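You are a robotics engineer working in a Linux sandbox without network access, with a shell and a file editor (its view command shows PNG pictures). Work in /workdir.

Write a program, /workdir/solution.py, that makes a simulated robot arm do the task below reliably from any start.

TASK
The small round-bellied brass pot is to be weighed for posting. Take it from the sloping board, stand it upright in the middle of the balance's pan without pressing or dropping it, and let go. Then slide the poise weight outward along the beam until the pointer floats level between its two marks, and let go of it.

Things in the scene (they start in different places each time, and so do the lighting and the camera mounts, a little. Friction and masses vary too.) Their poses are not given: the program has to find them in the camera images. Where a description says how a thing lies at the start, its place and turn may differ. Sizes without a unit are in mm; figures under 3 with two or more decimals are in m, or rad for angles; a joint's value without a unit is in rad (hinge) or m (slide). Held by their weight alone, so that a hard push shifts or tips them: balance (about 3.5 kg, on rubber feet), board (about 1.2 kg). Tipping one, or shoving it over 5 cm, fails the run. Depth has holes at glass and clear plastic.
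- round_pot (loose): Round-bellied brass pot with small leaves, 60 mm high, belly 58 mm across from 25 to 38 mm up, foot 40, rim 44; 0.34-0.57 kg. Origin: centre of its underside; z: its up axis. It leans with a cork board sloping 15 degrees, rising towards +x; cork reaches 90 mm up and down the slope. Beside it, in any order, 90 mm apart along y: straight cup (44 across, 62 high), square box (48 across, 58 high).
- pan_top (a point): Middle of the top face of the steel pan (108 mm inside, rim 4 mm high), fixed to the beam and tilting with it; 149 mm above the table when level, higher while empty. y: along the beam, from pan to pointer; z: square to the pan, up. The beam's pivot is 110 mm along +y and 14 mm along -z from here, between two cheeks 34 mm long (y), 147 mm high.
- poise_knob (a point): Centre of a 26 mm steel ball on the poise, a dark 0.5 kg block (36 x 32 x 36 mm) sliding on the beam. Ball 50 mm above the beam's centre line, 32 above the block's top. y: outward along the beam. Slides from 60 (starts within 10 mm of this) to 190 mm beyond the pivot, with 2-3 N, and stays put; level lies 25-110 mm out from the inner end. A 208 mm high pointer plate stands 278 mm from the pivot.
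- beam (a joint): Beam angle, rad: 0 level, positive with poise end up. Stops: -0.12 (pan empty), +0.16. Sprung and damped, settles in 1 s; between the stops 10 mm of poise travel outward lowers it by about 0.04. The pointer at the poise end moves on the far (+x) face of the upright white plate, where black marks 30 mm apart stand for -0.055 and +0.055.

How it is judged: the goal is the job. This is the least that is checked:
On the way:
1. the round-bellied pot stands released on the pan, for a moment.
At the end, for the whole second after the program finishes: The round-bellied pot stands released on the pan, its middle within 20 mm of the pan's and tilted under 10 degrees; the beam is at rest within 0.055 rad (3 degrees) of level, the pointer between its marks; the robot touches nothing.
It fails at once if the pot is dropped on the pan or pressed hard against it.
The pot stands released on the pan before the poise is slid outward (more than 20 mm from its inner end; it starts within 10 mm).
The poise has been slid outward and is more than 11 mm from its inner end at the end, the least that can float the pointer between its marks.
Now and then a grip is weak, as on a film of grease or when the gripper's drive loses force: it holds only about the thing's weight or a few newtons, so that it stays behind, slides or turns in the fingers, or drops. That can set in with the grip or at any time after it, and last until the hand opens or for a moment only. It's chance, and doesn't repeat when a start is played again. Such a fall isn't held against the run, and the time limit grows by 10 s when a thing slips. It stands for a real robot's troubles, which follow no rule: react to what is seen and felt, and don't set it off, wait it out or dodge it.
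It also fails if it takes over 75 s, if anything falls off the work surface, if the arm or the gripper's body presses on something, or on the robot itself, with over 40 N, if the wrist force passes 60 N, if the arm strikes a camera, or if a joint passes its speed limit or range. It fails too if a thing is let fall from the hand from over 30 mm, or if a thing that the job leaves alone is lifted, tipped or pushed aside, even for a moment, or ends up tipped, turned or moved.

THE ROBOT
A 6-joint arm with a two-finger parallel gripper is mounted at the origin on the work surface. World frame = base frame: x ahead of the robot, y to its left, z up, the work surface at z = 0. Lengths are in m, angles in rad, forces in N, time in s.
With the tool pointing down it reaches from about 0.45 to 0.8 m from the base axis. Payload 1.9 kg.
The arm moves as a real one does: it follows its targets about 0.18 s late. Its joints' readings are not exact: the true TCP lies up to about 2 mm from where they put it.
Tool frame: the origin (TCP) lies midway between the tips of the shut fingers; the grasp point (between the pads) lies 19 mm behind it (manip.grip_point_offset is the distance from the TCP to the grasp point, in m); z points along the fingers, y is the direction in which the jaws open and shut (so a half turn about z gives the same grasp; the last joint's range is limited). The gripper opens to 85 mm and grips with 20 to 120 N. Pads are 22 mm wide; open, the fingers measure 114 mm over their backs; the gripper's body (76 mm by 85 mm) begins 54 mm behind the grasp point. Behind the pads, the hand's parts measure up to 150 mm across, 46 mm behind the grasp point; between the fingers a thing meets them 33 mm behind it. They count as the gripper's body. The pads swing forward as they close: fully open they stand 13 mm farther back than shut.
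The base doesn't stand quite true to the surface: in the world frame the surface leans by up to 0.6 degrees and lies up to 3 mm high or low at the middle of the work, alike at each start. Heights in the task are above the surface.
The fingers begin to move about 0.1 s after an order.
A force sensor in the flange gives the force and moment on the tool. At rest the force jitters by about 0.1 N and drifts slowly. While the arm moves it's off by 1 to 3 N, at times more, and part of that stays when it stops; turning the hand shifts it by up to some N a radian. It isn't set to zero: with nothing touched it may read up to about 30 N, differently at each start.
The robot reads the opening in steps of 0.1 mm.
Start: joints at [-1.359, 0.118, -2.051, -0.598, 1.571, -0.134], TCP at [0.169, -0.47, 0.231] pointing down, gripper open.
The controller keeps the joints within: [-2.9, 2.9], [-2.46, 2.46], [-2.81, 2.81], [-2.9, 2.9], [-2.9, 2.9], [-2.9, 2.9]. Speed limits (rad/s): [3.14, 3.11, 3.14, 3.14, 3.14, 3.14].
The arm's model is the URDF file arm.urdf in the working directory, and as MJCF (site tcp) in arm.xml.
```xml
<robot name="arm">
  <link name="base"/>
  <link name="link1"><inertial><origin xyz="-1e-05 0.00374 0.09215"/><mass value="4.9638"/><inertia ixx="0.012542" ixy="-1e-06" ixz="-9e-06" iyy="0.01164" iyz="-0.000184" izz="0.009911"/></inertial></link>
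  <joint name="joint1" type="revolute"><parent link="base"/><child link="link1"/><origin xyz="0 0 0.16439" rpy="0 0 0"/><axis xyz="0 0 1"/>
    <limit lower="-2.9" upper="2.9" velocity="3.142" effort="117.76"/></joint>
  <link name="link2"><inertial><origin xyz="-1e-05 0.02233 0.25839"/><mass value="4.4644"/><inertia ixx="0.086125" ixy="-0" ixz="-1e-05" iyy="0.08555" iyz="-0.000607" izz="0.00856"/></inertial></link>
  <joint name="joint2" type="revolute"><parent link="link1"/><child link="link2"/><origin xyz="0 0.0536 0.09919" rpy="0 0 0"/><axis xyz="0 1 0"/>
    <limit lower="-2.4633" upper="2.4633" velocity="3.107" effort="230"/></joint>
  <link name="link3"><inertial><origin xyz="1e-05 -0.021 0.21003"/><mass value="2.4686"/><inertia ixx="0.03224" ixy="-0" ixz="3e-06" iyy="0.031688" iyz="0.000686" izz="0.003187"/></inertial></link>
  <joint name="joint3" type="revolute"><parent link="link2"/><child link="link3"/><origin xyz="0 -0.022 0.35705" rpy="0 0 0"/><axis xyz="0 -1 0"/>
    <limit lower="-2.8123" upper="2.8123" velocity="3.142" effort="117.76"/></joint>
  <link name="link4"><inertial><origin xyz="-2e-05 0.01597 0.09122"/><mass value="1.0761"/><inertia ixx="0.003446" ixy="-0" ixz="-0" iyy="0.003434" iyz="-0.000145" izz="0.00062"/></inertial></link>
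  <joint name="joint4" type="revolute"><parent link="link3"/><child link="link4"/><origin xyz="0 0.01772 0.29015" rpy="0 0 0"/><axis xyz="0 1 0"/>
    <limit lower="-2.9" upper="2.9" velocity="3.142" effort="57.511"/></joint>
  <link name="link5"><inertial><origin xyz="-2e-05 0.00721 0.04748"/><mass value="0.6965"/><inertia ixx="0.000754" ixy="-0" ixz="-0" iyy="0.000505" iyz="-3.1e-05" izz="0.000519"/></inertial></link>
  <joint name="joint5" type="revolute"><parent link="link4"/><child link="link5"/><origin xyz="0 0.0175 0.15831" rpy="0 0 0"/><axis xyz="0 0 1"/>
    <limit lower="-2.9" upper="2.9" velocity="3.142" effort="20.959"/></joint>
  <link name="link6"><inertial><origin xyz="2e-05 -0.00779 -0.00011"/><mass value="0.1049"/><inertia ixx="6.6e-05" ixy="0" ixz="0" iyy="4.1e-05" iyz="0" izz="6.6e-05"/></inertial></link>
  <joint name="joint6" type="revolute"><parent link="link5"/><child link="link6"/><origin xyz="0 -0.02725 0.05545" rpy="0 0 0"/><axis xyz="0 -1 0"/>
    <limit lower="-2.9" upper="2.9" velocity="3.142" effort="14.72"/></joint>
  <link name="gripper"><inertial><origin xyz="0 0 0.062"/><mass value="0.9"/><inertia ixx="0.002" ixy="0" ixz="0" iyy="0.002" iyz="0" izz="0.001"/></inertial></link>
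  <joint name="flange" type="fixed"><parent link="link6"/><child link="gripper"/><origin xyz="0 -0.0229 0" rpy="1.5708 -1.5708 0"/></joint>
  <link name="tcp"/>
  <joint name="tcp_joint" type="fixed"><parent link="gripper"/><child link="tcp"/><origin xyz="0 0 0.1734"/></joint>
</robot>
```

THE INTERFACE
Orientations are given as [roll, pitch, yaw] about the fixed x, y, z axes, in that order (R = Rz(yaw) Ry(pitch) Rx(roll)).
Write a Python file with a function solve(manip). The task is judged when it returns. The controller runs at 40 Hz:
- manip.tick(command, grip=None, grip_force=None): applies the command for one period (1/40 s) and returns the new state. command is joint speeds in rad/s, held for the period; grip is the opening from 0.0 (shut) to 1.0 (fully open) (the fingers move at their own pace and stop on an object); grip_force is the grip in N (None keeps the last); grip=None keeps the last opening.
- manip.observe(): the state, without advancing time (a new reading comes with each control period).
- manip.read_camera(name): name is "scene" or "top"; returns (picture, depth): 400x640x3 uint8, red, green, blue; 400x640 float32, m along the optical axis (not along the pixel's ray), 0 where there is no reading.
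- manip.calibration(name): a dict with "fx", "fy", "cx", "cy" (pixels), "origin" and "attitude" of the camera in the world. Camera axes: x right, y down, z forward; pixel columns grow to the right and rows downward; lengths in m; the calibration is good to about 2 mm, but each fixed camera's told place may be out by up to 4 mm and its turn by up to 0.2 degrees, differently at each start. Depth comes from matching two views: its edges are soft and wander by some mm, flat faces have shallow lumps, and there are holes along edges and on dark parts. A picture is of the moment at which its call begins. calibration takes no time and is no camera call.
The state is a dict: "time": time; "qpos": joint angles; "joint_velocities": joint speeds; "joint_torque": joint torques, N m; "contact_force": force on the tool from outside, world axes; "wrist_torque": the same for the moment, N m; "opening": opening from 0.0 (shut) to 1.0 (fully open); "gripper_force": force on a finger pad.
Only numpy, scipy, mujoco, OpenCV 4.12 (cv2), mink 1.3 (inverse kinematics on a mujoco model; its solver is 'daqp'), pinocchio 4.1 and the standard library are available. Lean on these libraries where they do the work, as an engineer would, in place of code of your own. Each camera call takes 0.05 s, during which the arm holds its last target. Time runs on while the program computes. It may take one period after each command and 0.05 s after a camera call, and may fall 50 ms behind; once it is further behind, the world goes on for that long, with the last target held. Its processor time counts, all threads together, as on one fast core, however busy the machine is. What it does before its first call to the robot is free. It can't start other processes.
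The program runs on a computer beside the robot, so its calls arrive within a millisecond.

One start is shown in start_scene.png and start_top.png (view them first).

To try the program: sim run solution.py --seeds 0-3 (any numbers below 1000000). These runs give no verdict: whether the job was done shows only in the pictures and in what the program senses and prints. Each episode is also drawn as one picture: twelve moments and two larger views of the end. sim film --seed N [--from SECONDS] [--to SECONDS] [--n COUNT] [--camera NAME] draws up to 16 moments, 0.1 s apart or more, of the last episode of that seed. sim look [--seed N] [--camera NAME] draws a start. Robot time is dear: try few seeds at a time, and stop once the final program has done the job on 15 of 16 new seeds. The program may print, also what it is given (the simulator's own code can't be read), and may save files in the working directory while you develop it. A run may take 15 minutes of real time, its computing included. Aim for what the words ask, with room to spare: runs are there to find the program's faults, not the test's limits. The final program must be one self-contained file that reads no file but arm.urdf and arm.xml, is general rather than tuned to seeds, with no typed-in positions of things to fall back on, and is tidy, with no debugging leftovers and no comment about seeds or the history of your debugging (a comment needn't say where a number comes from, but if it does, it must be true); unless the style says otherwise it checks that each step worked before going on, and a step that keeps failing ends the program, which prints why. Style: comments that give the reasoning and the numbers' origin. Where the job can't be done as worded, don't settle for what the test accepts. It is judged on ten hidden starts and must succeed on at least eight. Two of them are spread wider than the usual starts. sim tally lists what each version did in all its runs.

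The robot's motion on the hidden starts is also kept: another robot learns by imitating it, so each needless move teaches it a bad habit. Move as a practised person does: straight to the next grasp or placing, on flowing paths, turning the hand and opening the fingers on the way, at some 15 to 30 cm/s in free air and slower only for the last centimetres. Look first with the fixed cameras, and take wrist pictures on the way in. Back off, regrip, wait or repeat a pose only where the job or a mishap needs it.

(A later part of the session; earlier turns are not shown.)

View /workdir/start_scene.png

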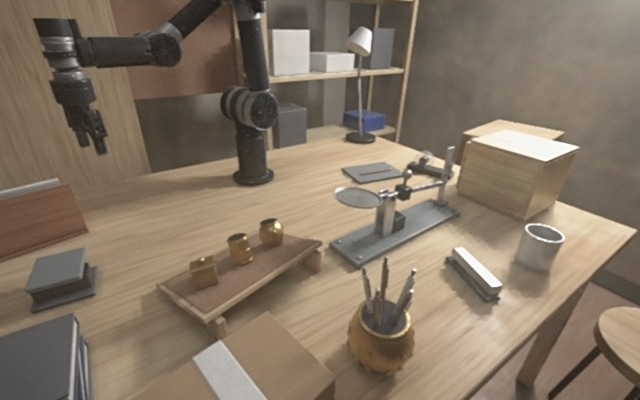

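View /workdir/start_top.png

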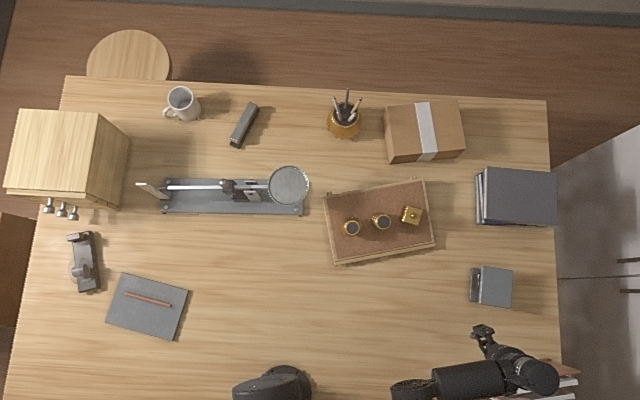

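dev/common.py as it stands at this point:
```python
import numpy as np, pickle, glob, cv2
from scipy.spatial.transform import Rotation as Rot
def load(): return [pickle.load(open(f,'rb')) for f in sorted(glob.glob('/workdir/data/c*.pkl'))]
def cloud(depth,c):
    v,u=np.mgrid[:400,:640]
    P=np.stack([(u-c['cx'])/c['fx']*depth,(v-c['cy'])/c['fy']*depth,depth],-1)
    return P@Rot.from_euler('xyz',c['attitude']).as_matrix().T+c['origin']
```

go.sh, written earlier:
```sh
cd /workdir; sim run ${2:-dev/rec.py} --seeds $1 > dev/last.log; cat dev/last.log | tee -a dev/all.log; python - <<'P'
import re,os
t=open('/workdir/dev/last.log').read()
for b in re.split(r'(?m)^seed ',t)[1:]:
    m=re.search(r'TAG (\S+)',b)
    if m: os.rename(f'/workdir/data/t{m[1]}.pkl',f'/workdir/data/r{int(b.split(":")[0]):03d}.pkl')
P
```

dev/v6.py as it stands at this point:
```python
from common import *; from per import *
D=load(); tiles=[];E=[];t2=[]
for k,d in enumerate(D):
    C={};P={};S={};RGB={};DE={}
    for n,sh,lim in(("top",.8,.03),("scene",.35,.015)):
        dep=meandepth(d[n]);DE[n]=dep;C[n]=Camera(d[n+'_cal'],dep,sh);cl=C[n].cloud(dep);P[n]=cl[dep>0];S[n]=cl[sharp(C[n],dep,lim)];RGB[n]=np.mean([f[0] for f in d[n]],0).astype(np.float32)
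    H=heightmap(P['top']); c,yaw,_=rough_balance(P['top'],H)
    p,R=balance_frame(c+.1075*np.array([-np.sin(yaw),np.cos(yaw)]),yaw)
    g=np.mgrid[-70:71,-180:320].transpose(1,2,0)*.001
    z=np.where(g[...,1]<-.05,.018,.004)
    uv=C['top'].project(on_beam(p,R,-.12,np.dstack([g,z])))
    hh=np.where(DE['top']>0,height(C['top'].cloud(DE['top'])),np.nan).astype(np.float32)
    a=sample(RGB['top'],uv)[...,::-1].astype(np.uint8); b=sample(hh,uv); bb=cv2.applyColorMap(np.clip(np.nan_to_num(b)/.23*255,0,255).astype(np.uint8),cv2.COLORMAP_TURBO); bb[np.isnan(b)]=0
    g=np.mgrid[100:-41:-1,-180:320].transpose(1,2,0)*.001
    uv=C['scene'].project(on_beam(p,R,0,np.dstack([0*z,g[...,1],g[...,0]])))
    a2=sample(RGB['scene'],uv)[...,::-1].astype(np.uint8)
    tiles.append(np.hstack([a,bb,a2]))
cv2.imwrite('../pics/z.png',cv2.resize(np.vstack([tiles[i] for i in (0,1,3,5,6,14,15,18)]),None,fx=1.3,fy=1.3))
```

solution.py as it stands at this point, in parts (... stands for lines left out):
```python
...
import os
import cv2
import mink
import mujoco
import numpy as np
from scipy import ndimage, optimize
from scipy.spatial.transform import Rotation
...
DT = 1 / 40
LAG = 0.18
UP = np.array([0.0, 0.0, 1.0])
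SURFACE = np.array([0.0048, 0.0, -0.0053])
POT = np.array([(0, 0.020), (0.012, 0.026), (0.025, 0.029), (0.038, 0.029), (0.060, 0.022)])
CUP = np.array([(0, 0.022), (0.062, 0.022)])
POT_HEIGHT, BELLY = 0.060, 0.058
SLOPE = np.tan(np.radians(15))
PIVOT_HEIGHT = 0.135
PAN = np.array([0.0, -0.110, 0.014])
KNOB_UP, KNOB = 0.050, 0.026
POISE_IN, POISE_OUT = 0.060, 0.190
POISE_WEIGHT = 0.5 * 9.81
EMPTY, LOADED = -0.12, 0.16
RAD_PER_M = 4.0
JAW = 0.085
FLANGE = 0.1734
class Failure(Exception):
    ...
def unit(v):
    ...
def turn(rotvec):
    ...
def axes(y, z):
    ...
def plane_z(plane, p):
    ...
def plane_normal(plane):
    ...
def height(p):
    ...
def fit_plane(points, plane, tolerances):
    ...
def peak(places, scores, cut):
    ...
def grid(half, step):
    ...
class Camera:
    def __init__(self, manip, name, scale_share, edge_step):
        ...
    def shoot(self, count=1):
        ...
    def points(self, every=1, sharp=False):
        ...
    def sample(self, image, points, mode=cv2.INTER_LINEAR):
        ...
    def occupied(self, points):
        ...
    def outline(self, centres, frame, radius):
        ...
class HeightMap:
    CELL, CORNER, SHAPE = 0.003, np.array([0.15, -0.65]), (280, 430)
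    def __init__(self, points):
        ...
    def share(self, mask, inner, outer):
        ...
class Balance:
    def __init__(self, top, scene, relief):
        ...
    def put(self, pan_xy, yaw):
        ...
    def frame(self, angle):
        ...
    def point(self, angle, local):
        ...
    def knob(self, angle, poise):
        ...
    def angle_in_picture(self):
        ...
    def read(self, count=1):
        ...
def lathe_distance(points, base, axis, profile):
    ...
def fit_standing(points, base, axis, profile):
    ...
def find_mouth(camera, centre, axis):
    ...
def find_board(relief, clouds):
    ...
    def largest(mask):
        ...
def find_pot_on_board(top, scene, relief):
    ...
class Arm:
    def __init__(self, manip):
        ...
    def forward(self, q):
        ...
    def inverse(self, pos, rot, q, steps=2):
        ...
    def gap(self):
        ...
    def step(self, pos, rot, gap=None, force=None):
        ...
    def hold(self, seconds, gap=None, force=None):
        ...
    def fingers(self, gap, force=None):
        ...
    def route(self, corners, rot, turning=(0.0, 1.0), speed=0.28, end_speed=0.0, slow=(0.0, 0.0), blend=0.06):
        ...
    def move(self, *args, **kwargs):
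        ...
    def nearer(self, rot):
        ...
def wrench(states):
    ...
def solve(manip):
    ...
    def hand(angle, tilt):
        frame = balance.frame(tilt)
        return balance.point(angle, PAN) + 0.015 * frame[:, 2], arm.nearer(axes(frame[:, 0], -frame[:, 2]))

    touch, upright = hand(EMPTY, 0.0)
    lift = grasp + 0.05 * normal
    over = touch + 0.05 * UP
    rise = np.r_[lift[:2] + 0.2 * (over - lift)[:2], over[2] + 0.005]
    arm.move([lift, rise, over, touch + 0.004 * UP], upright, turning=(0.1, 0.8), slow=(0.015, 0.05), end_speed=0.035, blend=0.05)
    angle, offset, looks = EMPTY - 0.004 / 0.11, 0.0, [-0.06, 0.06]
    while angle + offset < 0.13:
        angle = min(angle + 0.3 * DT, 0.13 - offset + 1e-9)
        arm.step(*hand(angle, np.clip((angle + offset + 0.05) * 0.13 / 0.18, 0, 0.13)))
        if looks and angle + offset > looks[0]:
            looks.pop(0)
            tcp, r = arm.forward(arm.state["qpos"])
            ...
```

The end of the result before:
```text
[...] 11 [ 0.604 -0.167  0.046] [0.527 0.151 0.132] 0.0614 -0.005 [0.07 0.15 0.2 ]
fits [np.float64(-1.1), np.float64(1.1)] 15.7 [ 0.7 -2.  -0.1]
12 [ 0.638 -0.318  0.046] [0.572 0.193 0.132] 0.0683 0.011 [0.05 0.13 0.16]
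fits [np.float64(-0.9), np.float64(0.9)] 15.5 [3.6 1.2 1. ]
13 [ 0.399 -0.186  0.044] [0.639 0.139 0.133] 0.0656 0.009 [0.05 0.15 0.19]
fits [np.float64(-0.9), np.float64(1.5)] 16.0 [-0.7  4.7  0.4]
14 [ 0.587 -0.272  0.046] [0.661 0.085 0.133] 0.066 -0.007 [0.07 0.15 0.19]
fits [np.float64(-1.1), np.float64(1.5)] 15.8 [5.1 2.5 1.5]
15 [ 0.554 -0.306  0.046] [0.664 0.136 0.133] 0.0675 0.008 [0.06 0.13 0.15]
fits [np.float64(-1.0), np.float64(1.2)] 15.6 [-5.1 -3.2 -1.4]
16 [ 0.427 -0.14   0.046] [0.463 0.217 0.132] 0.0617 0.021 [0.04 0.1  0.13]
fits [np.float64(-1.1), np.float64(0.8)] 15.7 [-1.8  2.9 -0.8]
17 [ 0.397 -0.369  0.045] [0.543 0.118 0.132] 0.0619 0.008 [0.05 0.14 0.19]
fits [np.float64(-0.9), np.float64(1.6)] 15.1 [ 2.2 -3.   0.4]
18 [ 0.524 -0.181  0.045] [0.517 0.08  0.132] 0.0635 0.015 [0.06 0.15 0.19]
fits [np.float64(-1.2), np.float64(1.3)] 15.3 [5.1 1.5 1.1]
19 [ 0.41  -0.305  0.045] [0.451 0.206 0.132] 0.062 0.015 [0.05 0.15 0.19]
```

```bash
cd /workdir; bash dev/go.sh 0-1; ls pics
```

```text
seed 0: ran (14.7 s, 0.07 s of it while the program computed)
  peaks (forces smoothed over 0.04 s; joint_speed as a share of its limit): {'wrist_N': 9.86, 'joint_speed': 0.46}
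  printed:
    fits [np.float64(-1.2), np.float64(1.6)] 15.6 [5.9 2.1 1.5]
    t 0.275 pot [ 0.5303 -0.2116  0.0462] pivot [0.5605 0.1643 0.1324] poise 0.0611 bias 0.002
    t 3.225 gap 0.05594771662763467 52.440293999388814
    look -0.119 -0.03
    look -0.078 0.002
    t 7.2 angle 0.144 F [-0.47 -0.68 -2.12] T [-0.173  0.093 -0.005] M 0.245 shift 0.0859
    gap 0.02901446135831382 0.0
    t 12.15 poise 0.147 angle 0.017
    final 0.005865876728569135
    TAG 0.30901
seed 1: ran (16.32 s, 0.07 s of it while the program computed)
  peaks (forces smoothed over 0.04 s; joint_speed as a share of its limit): {'wrist_N': 12.6, 'joint_speed': 0.59}
  printed:
    fits [np.float64(-0.9), np.float64(1.2)] 15.6 [2.3 5.3 0.7]
    t 0.2667 pot [ 0.4534 -0.1518  0.0447] pivot [0.5625 0.1915 0.1324] poise 0.0612 bias 0.004
    t 3.1667 gap 0.05594771662763467 51.96010630577803
    look -0.12 -0.093
    look 0.003 0.033
    t 7.3417 angle 0.126 F [-0.2  -0.7  -1.23] T [-0.192  0.055  0.009] M 0.111 shift 0.0543
    gap 0.02901446135831382 0.0
    t 11.9167 poise 0.1155 angle 0.028
    gap 0.02901446135831382 0.0
    t 13.7667 poise 0.1224 angle -0.007
    final -0.0030662397712760327
    TAG 0.29387
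seed 0 drawn, picture: /workdir/pics/film_26_0.png
seed 1 drawn, picture: /workdir/pics/film_26_1.png
2 run
all_scene.png
all_top.png
bal.png
brd.png
film_26_0.png
film_26_1.png
v0.png
v1.png
v2.png
v3.png
z.png
```

View /workdir/pics/film_26_0.png

```bash
cd /workdir/dev; cat > tr.py <<'E'
import sys,pickle,numpy as np,mujoco
np.set_printoptions(suppress=True,linewidth=200)
m=mujoco.MjModel.from_xml_path('/workdir/arm.xml');d=mujoco.MjData(m)
def fk(q): d.qpos[:]=q;mujoco.mj_kinematics(m,d);return d.site_xpos[0].copy(),d.site_xmat[0].reshape(3,3).copy()
if __name__=="__main__":
  r=pickle.load(open(f'/workdir/data/r{int(sys.argv[1]):03d}.pkl','rb'));a,b,st=map(float,sys.argv[2:5])
  L=r['log'];q=r['frames'][0][1]['qpos'].copy();F0=L[0]['contact_force'];T0=L[0]['wrist_torque']
  for i,s in enumerate(L):
    q=q+s['cmd']/40
    if a<=s['time']<=b and i%int(st)==0: p=fk(s['qpos'])[0];print('%.2f'%s['time'],(p*1000).round(1),((fk(q)[0]-p)*1000).round(1),'F',(s['contact_force']-F0).round(1),'T',(s['wrist_torque']-T0).round(2),'%.1f %.1f'%(s['opening']*85,s['gripper_force']),s['grip'] and round(s['grip'],2))
E
python tr.py 0 2 14 3
```

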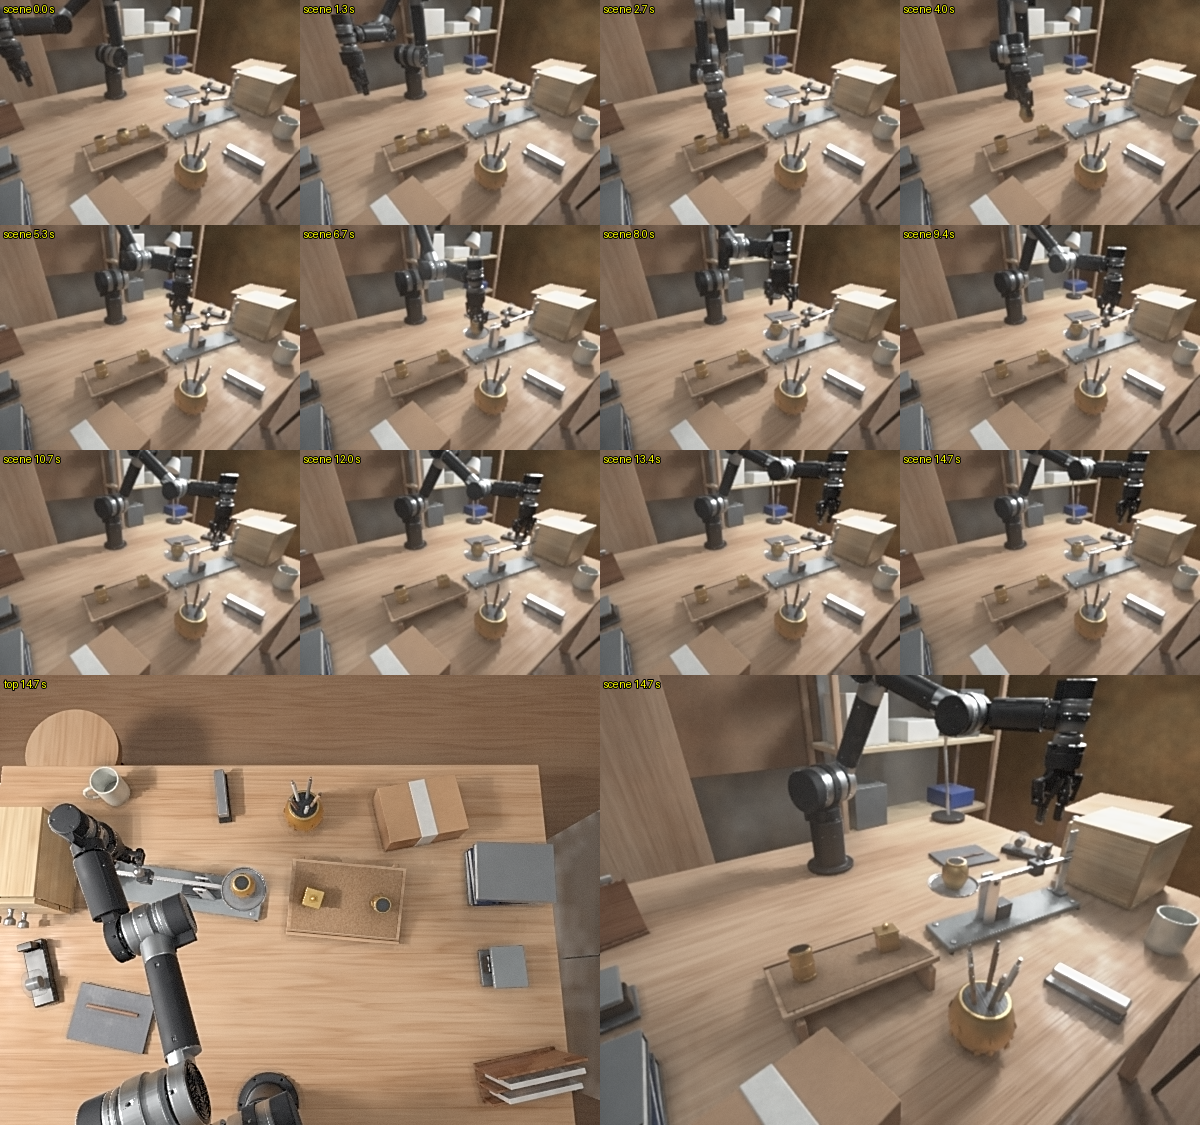

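```text
2.02 [ 463.6 -231.9  185. ] [ 32.3  19.6 -29. ] F [ 4.4 -1.   1.5] T [0.09 0.29 0.19] 85.0 0.0 None
2.10 [ 478.1 -222.7  175.3] [ 26.7  13.1 -37.8] F [ 3.9 -1.4  2.8] T [0.1  0.31 0.18] 85.0 0.0 None
2.17 [ 490.5 -216.   161.7] [ 20.1   6.6 -42.7] F [ 3.3 -1.2  2.2] T [0.1  0.29 0.19] 85.0 0.0 None
2.25 [ 500.1 -212.   144.9] [ 14.6   2.1 -41. ] F [ 4.6 -1.3  2.4] T [0.1  0.29 0.19] 85.0 0.0 None
2.33 [ 506.8 -210.   127.4] [ 10.9  -0.2 -34.7] F [ 4.5 -1.   1.5] T [0.09 0.31 0.18] 85.0 0.0 None
2.40 [ 511.5 -209.2  111.8] [  8.3  -1.3 -26.9] F [ 4.2 -1.4  0.5] T [0.1 0.3 0.2] 85.0 0.0 None
2.48 [ 514.9 -209.    99.4] [  6.9  -1.7 -21.7] F [ 3.7 -1.5  0.7] T [0.07 0.32 0.18] 85.0 0.0 None
2.55 [ 517.7 -209.1   90.1] [  6.1  -1.8 -19.5] F [ 4.  -1.7  1.2] T [0.07 0.3  0.17] 85.0 0.0 None
2.62 [ 520.1 -209.3   82.3] [  5.4  -1.8 -18.3] F [ 4.2 -2.1  1.4] T [0.07 0.32 0.19] 85.0 0.0 None
2.70 [ 522.3 -209.6   75.1] [  4.   -1.6 -13.8] F [ 4.  -1.2  0.8] T [0.06 0.31 0.17] 85.0 0.0 None
2.77 [ 523.8 -209.8   68.9] [ 2.6 -1.4 -8.3] F [ 4.4 -1.5  0.4] T [0.09 0.32 0.19] 85.0 0.0 None
2.85 [ 525.  -210.2   64.9] [ 1.5 -1.  -4.3] F [ 3.9 -2.2  1.4] T [0.07 0.31 0.18] 85.0 0.0 0.0
2.92 [ 525.8 -210.6   63.1] [ 0.7 -0.6 -2.5] F [ 4.6 -1.7  1.2] T [0.08 0.31 0.19] 85.0 0.0 0.0
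3.00 [ 526.3 -211.    62.5] [ 0.1 -0.2 -1.9] F [ 4.1 -2.1  1.5] T [0.09 0.33 0.17] 76.3 0.0 None
3.08 [ 526.6 -211.2   62.3] [-0.1 -0.  -1.6] F [ 4.3 -1.4  1.4] T [0.08 0.32 0.19] 66.0 0.0 None
3.15 [ 526.9 -211.4   62.6] [-0.5  0.2 -2. ] F [-6.2  2.2 14.2] T [0.78 1.62 0.35] 56.1 50.0 None
3.23 [ 527.1 -211.5   62.7] [-0.7  0.3 -2.1] F [ 0.8 -0.2  7.8] T [0.36 0.62 0.26] 55.9 52.4 None
3.30 [ 527.1 -211.5   62.7] [-1.2  0.4 -0.2] F [0.6 0.1 7.7] T [0.34 0.62 0.26] 55.9 52.5 None
3.38 [ 527.1 -211.5   62.7] [-2.7  0.6  5.4] F [ 0.6 -0.1  7.3] T [0.35 0.62 0.25] 55.9 52.5 None
3.45 [ 526.9 -211.4   63.5] [-5.   0.8 14. ] F [ 4.3 -1.6 -5. ] T [0.1  0.56 0.19] 55.8 54.0 None
3.52 [ 525.3 -210.5   67.2] [-6.2  1.3 23.5] F [ 4.7 -1.7 -6.4] T [0.1  0.6  0.18] 55.8 54.0 None
3.60 [ 523.3 -209.2   75.7] [-6.5  3.4 32. ] F [ 3.7 -1.7 -6.4] T [0.08 0.59 0.19] 55.8 54.0 None
3.67 [ 521.  -207.9   87.9] [-5.6  7.8 39.5] F [ 3.6 -1.8 -5.5] T [0.09 0.58 0.19] 55.8 54.0 None
3.75 [ 518.7 -205.9  103.3] [-3.3 13.1 43.6] F [ 3.7 -2.4 -5.8] T [0.02 0.64 0.16] 55.8 54.0 None
3.83 [ 517.6 -201.7  121.3] [-1.2 17.2 44.7] F [ 5.1 -2.8 -2.4] T [0.03 0.44 0.15] 55.8 49.5 None
3.90 [ 515.9 -194.5  138.5] [ 1.4 18.6 46.5] F [ 3.6 -2.6 -6.1] T [0.08 0.62 0.16] 55.3 59.1 None
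3.98 [ 515.9 -186.7  156.7] [ 2.7 21.4 46. ] F [ 3.6 -2.3 -5.1] T [0.07 0.53 0.16] 55.3 59.1 None
4.05 [ 517.3 -178.3  175.6] [ 2.9 26.8 40.3] F [ 4.2 -2.5 -4.4] T [0.05 0.43 0.14] 55.3 59.1 None
4.12 [ 519.1 -167.9  193.4] [ 3.1 33.2 31. ] F [ 4.1 -4.  -4.2] T [0.01 0.35 0.14] 55.3 59.2 None
4.20 [ 520.9 -154.9  207.9] [ 3.6 39.9 20.2] F [ 4.8 -3.5 -2.7] T [0.   0.29 0.1 ] 55.3 59.2 None
4.28 [ 522.8 -138.9  217.8] [ 4.1 44.6 10.1] F [ 4.4 -2.9 -2.8] T [0.03 0.22 0.1 ] 55.3 59.2 None
4.35 [ 524.9 -120.4  223.2] [ 4.5 46.9  4.3] F [ 4.4 -3.4 -4.7] T [0.04 0.16 0.08] 55.3 59.2 None
4.42 [ 526.9 -100.6  225. ] [ 4.9 47.8  1.9] F [ 3.5 -2.3 -4.7] T [0.09 0.07 0.08] 55.3 59.2 None
4.50 [529.  -80.2 225.3] [ 5.3 48.1  1.2] F [ 4.4 -2.3 -5.5] T [0.08 0.02 0.06] 55.3 59.1 None
4.58 [531.2 -59.7 225.9] [ 5.5 48.2  0.1] F [ 4.3 -2.  -6.3] T [ 0.09 -0.03  0.06] 55.3 59.1 None
4.65 [533.9 -39.1 227.3] [ 5.3 48.4 -1.8] F [ 5.  -2.2 -5.3] T [ 0.08 -0.08  0.03] 55.3 59.1 None
4.72 [536.5 -18.6 227.8] [ 5.  47.5 -4. ] F [ 4.6 -2.2 -5.2] T [ 0.09 -0.1   0.03] 55.3 59.1 None
4.80 [538.9   1.9 227.1] [ 4.4 42.6 -7.8] F [ 4.1 -2.2 -5.6] T [ 0.12 -0.15  0.03] 55.3 59.1 None
4.88 [540.8  20.8 225. ] [  3.6  33.5 -13. ] F [ 4.8 -2.  -4.4] T [ 0.2  -0.21  0.02] 55.3 59.1 None
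4.95 [541.4  36.6 219.8] [  3.5  21.2 -17.5] F [ 3.8 -0.7 -5.9] T [ 0.23 -0.04  0.04] 55.3 59.1 None
5.03 [544.1  47.3 215. ] [  0.7  10.5 -20.2] F [ 4.8 -0.8 -4.5] T [ 0.26 -0.21  0.04] 55.3 59.1 None
5.10 [545.8  53.2 208.1] [ -0.9   4.7 -17.5] F [ 3.9 -1.1 -5.5] T [ 0.19 -0.2   0.04] 55.3 59.1 None
5.17 [545.4  55.8 200.2] [ -0.5   2.1 -13.4] F [ 3.7 -2.6 -5.9] T [ 0.15 -0.13  0.03] 55.3 59.1 None
5.25 [545.1  56.7 194.2] [ -0.3   1.1 -11.1] F [ 4.  -2.9 -5.4] T [ 0.12 -0.14  0.03] 55.3 59.1 None
5.33 [545.3  57.  189.7] [ -0.4   0.8 -10.2] F [ 4.3 -1.7 -6. ] T [ 0.1  -0.14  0.03] 55.3 59.1 None
5.40 [545.4  57.2 185.7] [-0.5  1.3 -9. ] F [ 3.9 -1.5 -5.8] T [ 0.08 -0.16  0.03] 55.3 59.1 None
5.47 [545.5  57.5 182.1] [-0.6  0.3 -7.8] F [ 4.1 -1.9 -4.1] T [ 0.07 -0.18  0.04] 55.3 59.2 None
5.55 [545.5  57.6 178.9] [-0.7 -0.4 -7.1] F [ 4.4 -1.8 -3.4] T [ 0.08 -0.16  0.04] 55.3 59.2 None
5.62 [545.4  57.6 176.2] [-0.7 -0.9 -6.8] F [ 4.  -1.7 -3.8] T [ 0.04 -0.15  0.04] 55.3 59.2 None
5.75 [545.2  57.6 171.9] [-0.7 -2.2 -5. ] F [ 4.7 -2.3 -3.4] T [ 0.02 -0.2   0.04] 55.3 59.3 None
5.83 [545.1  57.5 169.9] [-0.7 -2.9 -5.5] F [ 4.4 -2.3 -3. ] T [-0.02 -0.18  0.03] 55.3 59.3 None
5.95 [544.7  57.6 166.8] [-0.3 -3.4 -4.8] F [ 5.1 -1.7 -2.5] T [-0.01 -0.19  0.02] 55.3 59.3 None
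6.03 [544.6  56.4 165. ] [-0.3 -2.8 -5.6] F [ 4.1 -1.  -2. ] T [-0.03 -0.1   0.01] 55.3 59.3 None
6.10 [544.8  55.6 163.2] [-0.5 -2.5 -6.2] F [ 4.2 -0.6 -1.6] T [-0.06 -0.09  0.01] 55.3 59.4 None
6.17 [544.8  54.7 160.8] [-0.5 -1.8 -5.2] F [ 4.  -1.5 -0.8] T [-0.09 -0.13 -0.02] 55.3 59.4 None
6.25 [544.6  53.8 158.4] [-0.4 -0.9 -2.8] F [ 4.  -1.7 -1.4] T [-0.15 -0.21 -0.02] 55.3 59.4 None
6.33 [544.4  53.1 156.9] [-0.2 -0.2 -1.2] F [ 4.  -1.9 -1. ] T [-0.14 -0.18 -0.01] 55.3 59.4 None
6.40 [544.5  52.8 156.4] [-0.2  0.1 -0.7] F [ 3.8 -1.7 -1.3] T [-0.17 -0.1  -0.01] 55.3 59.4 None
6.58 [544.6  52.8 156.4] [-0.4  0.1 -0.7] F [ 3.6 -2.  -1.1] T [-0.26 -0.05 -0.02] 55.3 59.4 None
6.65 [544.6  52.8 156.4] [-0.4  0.1 -0.7] F [ 3.6 -2.2 -1.1] T [-0.28 -0.05 -0.02] 55.3 59.4 None
6.72 [544.6  52.8 156.4] [-0.4  0.1 -0.7] F [ 4.  -2.3 -0.7] T [-0.32 -0.06 -0.02] 55.3 59.4 1.0
6.80 [544.6  52.8 156.3] [-0.4  0.1 -0.7] F [ 3.7 -2.2 -0.6] T [-0.33 -0.06 -0.02] 55.3 59.4 1.0
6.88 [544.7  53.  156.4] [-0.5 -0.1 -0.7] F [ 4.1 -1.6  1.4] T [-0.12 -0.13 -0.01] 64.6 0.0 None
6.95 [544.8  53.  156.5] [-0.5 -0.1 -0.8] F [ 4.1 -1.3  1.6] T [-0.12 -0.12 -0.01] 75.0 0.0 None
7.03 [544.8  53.  156.5] [-0.5 -0.1 -0.8] F [ 4.4 -1.4  1.4] T [-0.1  -0.14 -0.03] 84.2 0.0 None
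7.10 [544.8  53.  156.5] [-0.5 -0.1 -0.8] F [ 4.1 -1.2  1.4] T [-0.1  -0.13 -0.01] 85.0 0.0 None
7.17 [544.8  53.  156.5] [-0.5 -0.1 -0.8] F [ 4.  -1.2  1.1] T [-0.1  -0.14 -0.01] 85.0 0.0 None
7.25 [544.8  53.  156.5] [-0.6 -0.2  0.1] F [ 4.  -1.5  1.2] T [-0.11 -0.13 -0.02] 85.0 0.0 None
7.33 [544.8  53.  156.5] [-0.7 -0.8  4.5] F [ 4.4 -1.3  1.6] T [-0.11 -0.13 -0.02] 85.0 0.0 None
7.40 [544.2  52.9 156.2] [-0.3 -1.8 13. ] F [ 4.6 -1.5  1.6] T [-0.1  -0.18 -0.02] 85.0 0.0 None
7.47 [542.1  52.5 157.7] [ 1.5 -2.9 23.5] F [ 4.3 -1.3 -0.5] T [-0.12 -0.13 -0.  ] 85.0 0.0 None
7.55 [542.   51.5 165.3] [ 1.3 -3.9 31.8] F [ 4.6 -1.3  0. ] T [-0.1  -0.14 -0.03] 85.0 0.0 None
7.62 [542.3  50.  176.8] [ 0.6 -4.6 38.1] F [ 3.8 -1.5 -0.9] T [-0.11 -0.13 -0.02] 85.0 0.0 None
7.70 [542.3  48.5 191.2] [ 0.7 -1.9 38.5] F [ 3.7 -1.3 -0.3] T [-0.15 -0.15 -0.02] 85.0 0.0 None
7.78 [542.8  47.9 207.2] [ 1.   4.7 32.9] F [ 3.2 -0.4  0.9] T [-0.08 -0.11 -0.02] 85.0 0.0 None
7.85 [543.8  47.3 222. ] [ 1.6 16.2 24.1] F [ 3.6 -1.8  1.5] T [-0.18 -0.11 -0.03] 85.0 0.0 None
7.92 [544.9  51.2 233.6] [ 2.3 24.8 14.1] F [ 2.  -0.5  2.4] T [-0.2  -0.07 -0.03] 85.0 0.0 None
8.00 [546.4  59.5 240.9] [ 2.6 28.4  6.2] F [ 0.7 -1.1  1.6] T [-0.16 -0.03 -0.03] 85.0 0.0 0.65
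8.07 [547.7  69.9 245.5] [ 2.9 29.3  0.9] F [0.7 0.7 0.6] T [-0.16 -0.02 -0.02] 82.6 0.0 0.65
8.15 [549.3  81.2 247.9] [ 2.9 29.3 -2.1] F [-1.6 -0.8  1.1] T [-0.17  0.02 -0.04] 72.8 0.0 0.65
8.22 [550.8  92.5 248. ] [ 3.1 29.3 -2.9] F [-2.1  0.3  1.8] T [-0.18  0.05 -0.05] 62.4 0.0 0.65
8.30 [552.3 103.8 247.4] [ 3.3 29.6 -3. ] F [-2.  -0.5  0.6] T [-0.19  0.07 -0.04] 55.1 0.0 0.65
8.38 [554.  115.2 246.7] [ 3.4 30.6 -3.1] F [-4.3 -1.4  0.3] T [-0.22  0.09 -0.06] 55.0 0.0 0.65
8.45 [555.8 126.8 246.1] [ 3.6 32.4 -3.2] F [-5.9 -0.8  1. ] T [-0.24  0.1  -0.06] 55.0 0.0 0.65
8.53 [557.6 139.1 245.4] [ 4.1 35.9 -3.5] F [-6.4 -0.3 -0.2] T [-0.28  0.13 -0.08] 55.0 0.0 0.65
8.60 [559.6 152.6 244.5] [ 4.8 40.2 -5.3] F [-6.6 -2.8 -0.2] T [-0.31  0.13 -0.09] 55.0 0.0 0.65
8.68 [561.5 167.8 242.9] [  4.7  38.3 -10.2] F [-7.3 -3.1 -0.1] T [-0.31  0.14 -0.11] 55.0 0.0 0.65
8.75 [563.4 183.2 239.5] [  4.   30.6 -17.1] F [-7.4 -2.   0.7] T [-0.32  0.15 -0.1 ] 55.0 0.0 0.65
8.82 [565.6 196.2 233.8] [  2.2  19.9 -23.8] F [-8.7 -2.1 -0.4] T [-0.3   0.15 -0.11] 55.0 0.0 0.65
8.90 [567.5 205.2 225.6] [  0.2  10.9 -24.8] F [-9.1 -3.3  0.2] T [-0.31  0.15 -0.12] 55.0 0.0 0.65
8.97 [569.2 210.1 216.8] [ -1.5   6.  -22.1] F [-8.7 -3.9  1.1] T [-0.33  0.13 -0.13] 55.0 0.0 0.65
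9.05 [569.2 212.1 207.6] [ -1.5   4.  -18.8] F [-9.7 -3.7  0. ] T [-0.33  0.16 -0.1 ] 55.0 0.0 0.65
9.12 [569.2 212.9 200.1] [ -1.5   3.3 -17.1] F [-9.  -3.2  0.8] T [-0.35  0.15 -0.12] 55.0 0.0 0.65
9.20 [569.4 213.4 193.6] [ -1.7   2.7 -13.6] F [-8.9 -3.9  0.1] T [-0.36  0.14 -0.11] 55.0 0.0 0.65
9.28 [569.  214.  187.6] [-1.3  2.1 -8.1] F [-9.  -3.1  0.6] T [-0.33  0.16 -0.12] 55.0 0.0 0.34
9.35 [568.4 214.7 183.4] [-0.7  1.4 -3.9] F [-8.5 -3.4 -0.5] T [-0.34  0.14 -0.12] 52.6 0.0 0.34
9.43 [568.3 215.2 181.6] [-0.5  0.9 -2.1] F [-9.2 -3.4  0.1] T [-0.34  0.15 -0.1 ] 41.9 0.0 None
9.50 [568.3 215.7 181.2] [-0.6  0.4 -1.7] F [-9.3 -3.5 -0.2] T [-0.35  0.15 -0.12] 30.6 0.0 None
9.57 [568.3 216.  181.1] [-0.6  0.1 -1.5] F [-9.  -3.6  0. ] T [-0.36  0.15 -0.11] 29.0 0.0 None
9.65 [568.2 216.2 180.9] [-0.2  1.9 -1.5] F [-9.2 -4.1  0.4] T [-0.36  0.15 -0.11] 29.0 0.0 None
9.72 [568.  216.7 180.4] [ 0.8  6.7 -1.5] F [-9.2 -4.   0. ] T [-0.37  0.15 -0.12] 29.0 0.0 None
9.80 [567.2 218.6 178.8] [ 2.4 10.7 -0.5] F [-9.3 -3.8 -0.1] T [-0.38  0.15 -0.12] 29.0 0.0 None
9.88 [568.1 222.1 178.3] [ 2.4 13.1 -0.6] F [-13.3  -7.1   0.9] T [-0.97  0.85 -0.16] 29.0 1.8 None
9.95 [569.5 227.5 178.4] [ 1.8 13.6 -1.2] F [-12.4  -6.5   1.8] T [-0.92  0.7  -0.14] 29.0 1.6 None
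10.03 [570.6 233.3 178.2] [ 1.6 13.6 -1.6] F [-12.6  -5.4   0.5] T [-0.85  0.73 -0.15] 29.0 1.5 None
10.10 [571.5 239.3 177.7] [ 1.5 13.5 -1.7] F [-11.8  -6.2   1.8] T [-0.83  0.7  -0.14] 29.0 1.5 None
10.18 [572.3 245.2 177.2] [ 1.6 13.5 -1.7] F [-11.8  -6.    1.1] T [-0.85  0.64 -0.14] 29.0 1.4 None
10.25 [573.2 251.1 176.6] [ 1.6 13.5 -1.7] F [-12.6  -5.9   1.3] T [-0.81  0.63 -0.15] 29.0 1.4 None
10.32 [574.  257.  176.1] [ 1.6 13.5 -1.7] F [-11.6  -5.9   1.1] T [-0.79  0.62 -0.13] 29.0 1.3 None
10.40 [574.9 262.9 175.5] [ 1.6 13.5 -1.7] F [-12.   -5.5   0.8] T [-0.77  0.61 -0.14] 29.0 1.3 None
10.47 [575.7 268.8 174.9] [ 1.6 13.5 -1.7] F [-11.3  -5.9   0.7] T [-0.76  0.61 -0.14] 29.0 1.3 None
10.55 [576.6 274.7 174.4] [ 1.6 13.5 -1.7] F [-11.4  -5.9   0.6] T [-0.75  0.62 -0.13] 29.0 1.3 None
10.62 [577.4 280.7 173.8] [ 1.7 13.4 -1.7] F [-11.1  -6.2   0.3] T [-0.75  0.55 -0.13] 29.0 1.2 None
10.70 [578.2 286.6 173.3] [ 1.6 13.4 -1.7] F [-10.7  -6.    0.6] T [-0.74  0.57 -0.15] 29.0 1.2 None
10.78 [579.1 292.5 172.7] [ 1.4 11.3 -1.5] F [-11.9  -6.    0. ] T [-0.72  0.55 -0.14] 29.0 1.2 None
10.85 [579.9 297.9 172.2] [ 0.9  8.1 -1.2] F [-11.5  -5.6  -0.8] T [-0.69  0.5  -0.12] 29.0 1.1 None
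10.93 [580.4 302.  171.8] [ 0.7  6.2 -1. ] F [-10.9  -5.7  -1.1] T [-0.69  0.47 -0.13] 29.0 1.0 None
11.00 [580.8 305.  171.5] [ 0.6  5.5 -1. ] F [-10.3  -5.5  -1.2] T [-0.69  0.43 -0.12] 29.0 1.1 None
11.07 [581.2 307.4 171.4] [ 0.3  3.9 -0.9] F [-11.2  -5.4  -1.2] T [-0.68  0.47 -0.13] 29.0 1.0 None
11.15 [581.5 309.4 171.2] [ 0.   1.9 -0.7] F [-11.3  -5.3  -1.2] T [-0.66  0.5  -0.13] 29.0 1.0 None
11.22 [581.6 310.5 171.1] [-0.1  0.8 -0.6] F [-10.9  -5.4  -0.8] T [-0.66  0.49 -0.14] 29.0 1.0 None
11.30 [581.7 310.9 171.1] [-0.2  0.3 -0.6] F [-11.2  -5.6  -0.8] T [-0.66  0.47 -0.13] 29.0 1.0 0.59
11.38 [581.8 311.2 171.2] [-0.2  0.1 -0.7] F [-9.8 -4.3 -0.4] T [-0.36  0.18 -0.1 ] 31.5 0.0 0.59
11.45 [582.  311.5 171.6] [-0.4 -0.3 -1.1] F [-9.5 -3.6 -0.3] T [-0.36  0.16 -0.1 ] 42.2 0.0 0.59
11.53 [582.  311.6 171.6] [-0.5 -0.3 -1.1] F [-9.4 -3.8 -0.3] T [-0.37  0.16 -0.11] 49.8 0.0 0.59
11.60 [582.  311.6 171.6] [-0.5 -0.3 -1.1] F [-9.5 -3.7 -0.4] T [-0.37  0.16 -0.1 ] 49.9 0.0 0.59
11.68 [582.  311.6 171.6] [-0.5 -0.3 -1.1] F [-9.5 -4.1 -0.3] T [-0.35  0.17 -0.11] 49.9 0.0 0.59
11.75 [582.  311.6 171.6] [-0.5 -0.3 -1.1] F [-9.3 -3.9 -0.3] T [-0.35  0.15 -0.11] 49.9 0.0 0.59
11.82 [582.  311.6 171.5] [-0.4 -0.3 -1. ] F [-9.1 -3.6  0.1] T [-0.37  0.16 -0.1 ] 49.9 0.0 0.59
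11.90 [582.  311.6 171.3] [-0.4 -0.3 -0.8] F [-9.  -3.7 -0.5] T [-0.36  0.15 -0.11] 49.9 0.0 0.59
11.97 [581.9 311.6 171.2] [-0.4 -0.3 -0.7] F [-9.  -4.  -0.4] T [-0.35  0.15 -0.11] 49.9 0.0 0.59
12.05 [581.9 311.6 171.2] [-0.4 -0.3 -0.7] F [-9.4 -3.6 -0.3] T [-0.36  0.16 -0.12] 49.9 0.0 0.59
12.12 [581.9 311.6 171.2] [-0.4 -0.3 -0.7] F [-9.  -3.8 -0.2] T [-0.36  0.16 -0.12] 49.9 0.0 0.59
12.30 [581.9 311.6 171.2] [-0.4 -0.3  0.1] F [-9.3 -3.5 -0.5] T [-0.35  0.16 -0.1 ] 49.9 0.0 None
12.38 [581.7 311.5 171. ] [-0.2 -0.2  4.6] F [-9.2 -3.3 -0.4] T [-0.35  0.15 -0.12] 49.9 0.0 None
12.45 [581.  311.2 170.3] [ 0.6  0.1 13.3] F [-9.5 -3.5 -0.2] T [-0.34  0.15 -0.1 ] 49.9 0.0 None
12.53 [580.3 310.9 172.1] [ 1.2  0.3 23. ] F [-9.2 -2.9 -1.4] T [-0.34  0.14 -0.11] 49.9 0.0 None
12.60 [580.5 311.  179.7] [ 1.   0.3 30.8] F [-8.7 -2.7 -0.6] T [-0.34  0.15 -0.11] 49.9 0.0 None
12.68 [581.  311.2 191.4] [ 0.5  0.1 34.4] F [-9.5 -3.6 -1.1] T [-0.33  0.13 -0.11] 49.9 0.0 None
12.75 [581.4 311.4 205.3] [ 0.1 -0.1 32.1] F [-10.2  -3.7   0.3] T [-0.33  0.15 -0.12] 49.9 0.0 None
12.82 [581.9 311.6 219.5] [-0.3 -0.3 25.9] F [-9.1 -3.4 -0.1] T [-0.35  0.13 -0.12] 49.9 0.0 None
12.90 [582.2 311.7 231.7] [-0.7 -0.4 18. ] F [-9.3 -3.2 -0.1] T [-0.35  0.15 -0.11] 49.9 0.0 None
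12.97 [582.3 311.7 240.6] [-0.7 -0.5  9.8] F [-8.6 -3.6  0.5] T [-0.36  0.15 -0.12] 49.9 0.0 None
13.05 [582.2 311.7 246. ] [-0.7 -0.4  4.5] F [-9.  -3.6  0.3] T [-0.35  0.14 -0.11] 49.9 0.0 None
13.12 [581.9 311.6 248.3] [-0.4 -0.3  2.2] F [-9.2 -3.3  0.2] T [-0.35  0.15 -0.11] 49.9 0.0 None
```

```bash
cd /workdir; python - <<'E'
s=open('solution.py').read()
s=s.replace("""    arm.move([lift, rise, over, touch + 0.004 * UP], upright, turning=(0.1, 0.8), slow=(0.015, 0.05), end_speed=0.035, blend=0.05)
""","""    for pose in arm.route([lift, rise, over, touch + 0.004 * UP], upright, turning=(0.1, 0.8), slow=(0.015, 0.05), end_speed=0.035, blend=0.05):
        arm.step(*pose)
        if arm.gap < 0.05:
            print("lost", arm.state["time"])
            arm.hold(1.5)
            return
""")
open('solution.py','w').write(s)
E
bash dev/go.sh 2-9 | grep -v -e fits -e TAG -e printed -e drawn
cd dev; cat > fin.py <<'E'
import sys,pickle; sys.path.insert(0,'/workdir'); from common import *; import solution as S
class M:
    def __init__(s,r): s.r=r; s.q={n:[f[2] for f in r['frames'] if f[0]==n] for n in('top','scene')}
    def calibration(s,n): return s.r['cal'][n]
    def read_camera(s,n): return s.q[n].pop(0)
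def setup(k):
    r=pickle.load(open(f'/workdir/data/r{k:03d}.pkl','rb'));m=M(r)
    top,scene=S.Camera(m,"top",.8,.03),S.Camera(m,"scene",.35,.015);rel=S.HeightMap(top.points());b=S.Balance(top,scene,rel);return r,m,top,scene,b
if __name__=="__main__":
  T=[]
  for k in map(int,sys.argv[1:]):
    r,m,top,scene,b=setup(k)
    g=np.mgrid[85:-55:-.5,235:325:.5].transpose(1,2,0)*.001
    pts=b.point(0,np.dstack([0*g[...,0]-.003,g[...,1],g[...,0]]))+b.scene_shift
    a=scene.sample(scene.rgb,pts); m.q['scene']=m.q['scene'][-4:]; b.poise=.15; th=b.read(4); c=scene.sample(scene.rgb,pts)
    m.q['top']=m.q['top'][-1:]; top.shoot()
    F=b.frame(th); pan=b.point(th,S.PAN)
    G=S.grid(.07,.0005)@F[:,:2].T; t=top.sample(top.rgb,pan+G+F[:,2]*.03)[:280,:280]
    mo,rad=S.find_mouth(top,pan+.06*F[:,2],F[:,2]); rim=pan+.003*F[:,2]; cs=rim+S.grid(.012,.001).reshape(-1,2)@F[:,:2].T; pc=S.peak(cs,top.outline(cs,F,.057),.8)
    print(k,'theta %.3f'%th,'pot off pan',(((mo-pc)@F)[:2]*1000).round(1),round(rad*1000,1))
    im=np.hstack([np.clip(x*200/np.percentile(x,95),0,255) for x in(c,)]+[t])[...,::-1].astype(np.uint8).copy(); cv2.putText(im,'%d %.3f'%(k,th),(5,20),0,.7,(0,0,255),2);T.append(im)
  while len(T)%4: T.append(T[0]*0)
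  cv2.imwrite('../pics/z.png',np.vstack([np.hstack(T[i:i+4]) for i in range(0,len(T),4)]))
E
python fin.py 0 1 2 3 4 5 6 7 8 9
```

View /workdir/pics/z.png

```text
seed 2: ran (14.9 s, 0.07 s of it while the program computed)
  peaks (forces smoothed over 0.04 s; joint_speed as a share of its limit): {'wrist_N': 10.09, 'joint_speed': 0.39}
    t 0.275 pot [ 0.5656 -0.3372  0.0464] pivot [0.5447 0.1253 0.1323] poise 0.0628 bias 0.018
    t 3.1 gap 0.05594771662763467 52.45049223303795
    look -0.119 -0.085
    look -0.026 0.003
    t 7.525 angle 0.129 F [ 0.08 -0.65 -2.5 ] T [-0.24   0.124  0.013] M 0.206 shift 0.0742
    gap 0.02901446135831382 0.0
    t 12.35 poise 0.137 angle 0.018
    final 0.011638207072405066
seed 3: ran (20.42 s, 0.17 s of it while the program computed)
  peaks (forces smoothed over 0.04 s; joint_speed as a share of its limit): {'wrist_N': 8.83, 'joint_speed': 0.41}
    t 0.3667 pot [ 0.5821 -0.34    0.0464] pivot [ 0.6259 -0.0033  0.1327] poise 0.0677 bias -0.007
    t 3.2417 gap 0.05582529274004684 52.9097638791427
    look -0.12 -0.074
    look -0.031 0.019
    t 7.2417 angle 0.125 F [-0.25 -0.3  -1.93] T [-0.216  0.063 -0.001] M 0.102 shift 0.052
    gap 0.02901446135831382 0.0
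    t 11.7917 poise 0.1197 angle 0.106
    gap 0.02901446135831382 0.2873661182820797
    t 13.9417 poise 0.1461 angle -0.037
    gap 0.02901446135831382 0.7862725295126438
    t 15.9167 poise 0.1368 angle 0.034
    gap 0.02901446135831382 0.0
    t 17.8667 poise 0.1453 angle -0.008
    final -0.01249158340794699
seed 4: ran (16.32 s, 0.07 s of it while the program computed)
  peaks (forces smoothed over 0.04 s; joint_speed as a share of its limit): {'wrist_N': 8.81, 'joint_speed': 0.4}
    t 0.275 pot [ 0.543  -0.3384  0.046 ] pivot [0.5704 0.1052 0.1324] poise 0.0673 bias 0.02
    t 3.025 gap 0.05582529274004684 53.22389045963064
    look -0.12 -0.079
    look -0.034 -0.002
    t 7.35 angle 0.122 F [-0.55 -0.67 -0.89] T [-0.191  0.063 -0.008] M 0.063 shift 0.0434
    gap 0.02901446135831382 0.0
    t 11.775 poise 0.1107 angle 0.053
    gap 0.02901446135831382 0.0
    t 13.775 poise 0.1239 angle -0.016
    final -0.012253194356232698
seed 5: ran (15.92 s)
  peaks (forces smoothed over 0.04 s; joint_speed as a share of its limit): {'wrist_N': 10.88, 'joint_speed': 0.41}
    t 0.2 pot [ 0.4654 -0.3427  0.0452] pivot [0.682  0.0215 0.133 ] poise 0.0618 bias -0.0
    t 2.725 gap 0.05582529274004684 52.401611865498126
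    look -0.121 -0.087
    look -0.028 0.009
    t 7.075 angle 0.12 F [-0.26 -0.48 -0.94] T [-0.206  0.064  0.014] M 0.012 shift 0.0326
    gap 0.02901446135831382 0.0
    t 11.35 poise 0.0944 angle 0.065
    gap 0.02901446135831382 0.0
    t 13.375 poise 0.1106 angle -0.006
    final -0.018831624840406017
seed 6: ran (16.77 s)
  peaks (forces smoothed over 0.04 s; joint_speed as a share of its limit): {'wrist_N': 11.15, 'joint_speed': 0.38}
    t 0.2 pot [ 0.5377 -0.33    0.0462] pivot [0.4658 0.1838 0.1319] poise 0.0607 bias 0.014
    t 2.95 gap 0.05594771662763467 52.44645939208567
    look -0.118 -0.061
    look -0.047 0.002
    t 7.5 angle 0.13 F [-0.2  -0.5  -2.58] T [-0.217  0.08  -0.002] M 0.227 shift 0.0787
    gap 0.02901446135831382 0.0
    t 12.375 poise 0.1394 angle 0.03
    gap 0.02901446135831382 0.0
    t 14.225 poise 0.1469 angle -0.004
    final -0.00751485546377707
seed 7: ran (18.65 s, 0.07 s of it while the program computed)
  peaks (forces smoothed over 0.04 s; joint_speed as a share of its limit): {'wrist_N': 10.74, 'joint_speed': 0.44}
    t 0.275 pot [ 0.552  -0.2471  0.0457] pivot [0.576  0.1259 0.1325] poise 0.0619 bias -0.004
    t 3.225 gap 0.05594771662763467 52.02903178520501
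    look -0.119 -0.072
    look -0.041 0.004
    t 7.3 angle 0.116 F [-0.21 -0.45 -2.58] T [-0.222  0.062  0.006] M 0.212 shift 0.0721
    gap 0.02901446135831382 0.0
    t 12.075 poise 0.134 angle 0.075
    gap 0.02901446135831382 0.4576149210333824
    t 14.15 poise 0.1529 angle -0.034
    gap 0.02901446135831382 0.0
    t 16.1 poise 0.1445 angle 0.013
    final 0.00816195145817836
seed 8: ran (16.3 s, 0.05 s of it while the program computed)
  peaks (forces smoothed over 0.04 s; joint_speed as a share of its limit): {'wrist_N': 12.5, 'joint_speed': 0.38}
    t 0.25 pot [ 0.5641 -0.3101  0.0457] pivot [0.4905 0.1615 0.1321] poise 0.0625 bias 0.011
    t 3.1 gap 0.05594771662763467 52.391805332154036
    look -0.119 -0.09
    look -0.026 0.006
    t 7.525 angle 0.122 F [-0.37 -0.56 -0.61] T [-0.194  0.092  0.001] M -0.004 shift 0.0296
    gap 0.02901446135831382 0.0
    t 11.75 poise 0.092 angle 0.058
    gap 0.02901446135831382 0.0
    t 13.75 poise 0.1066 angle -0.015
    final -0.00910657280252952
seed 9: ran (16.38 s, 0.08 s of it while the program computed)
  peaks (forces smoothed over 0.04 s; joint_speed as a share of its limit): {'wrist_N': 7.36, 'joint_speed': 0.4}
    t 0.2833 pot [ 0.6361 -0.2582  0.046 ] pivot [0.6072 0.1196 0.1326] poise 0.0675 bias 0.01
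    t 3.4583 gap 0.05582529274004684 53.32680241204798
    look -0.12 -0.094
    look 0.003 0.029
    t 7.6083 angle 0.131 F [ 0.34 -0.78 -0.81] T [-0.213 -0.111 -0.007] M 0.042 shift 0.0412
    gap 0.02901446135831382 0.0
    t 12.0083 poise 0.1088 angle 0.025
    gap 0.02901446135831382 0.0
    t 13.8333 poise 0.115 angle -0.009
    final -0.01210676941551274
8 run
0 theta 0.005 pot off pan [ 4.2 -0.6] 15.3
1 theta -0.005 pot off pan [-0.2 -2.3] 14.7
2 theta 0.008 pot off pan [ 1.6 -1.3] 15.7
3 theta -0.016 pot off pan [ 0.2 -2.9] 15.7
4 theta -0.021 pot off pan [ 0.6 -1.4] 15.3
5 theta -0.014 pot off pan [-0.8  0.2] 15.2
6 theta -0.004 pot off pan [0.1 0.2] 15.8
7 theta 0.016 pot off pan [-0.2 -4.5] 15.4
8 theta -0.009 pot off pan [2.  2.1] 15.6
9 theta -0.029 pot off pan [ 2.3 -0.1] 15.5
```

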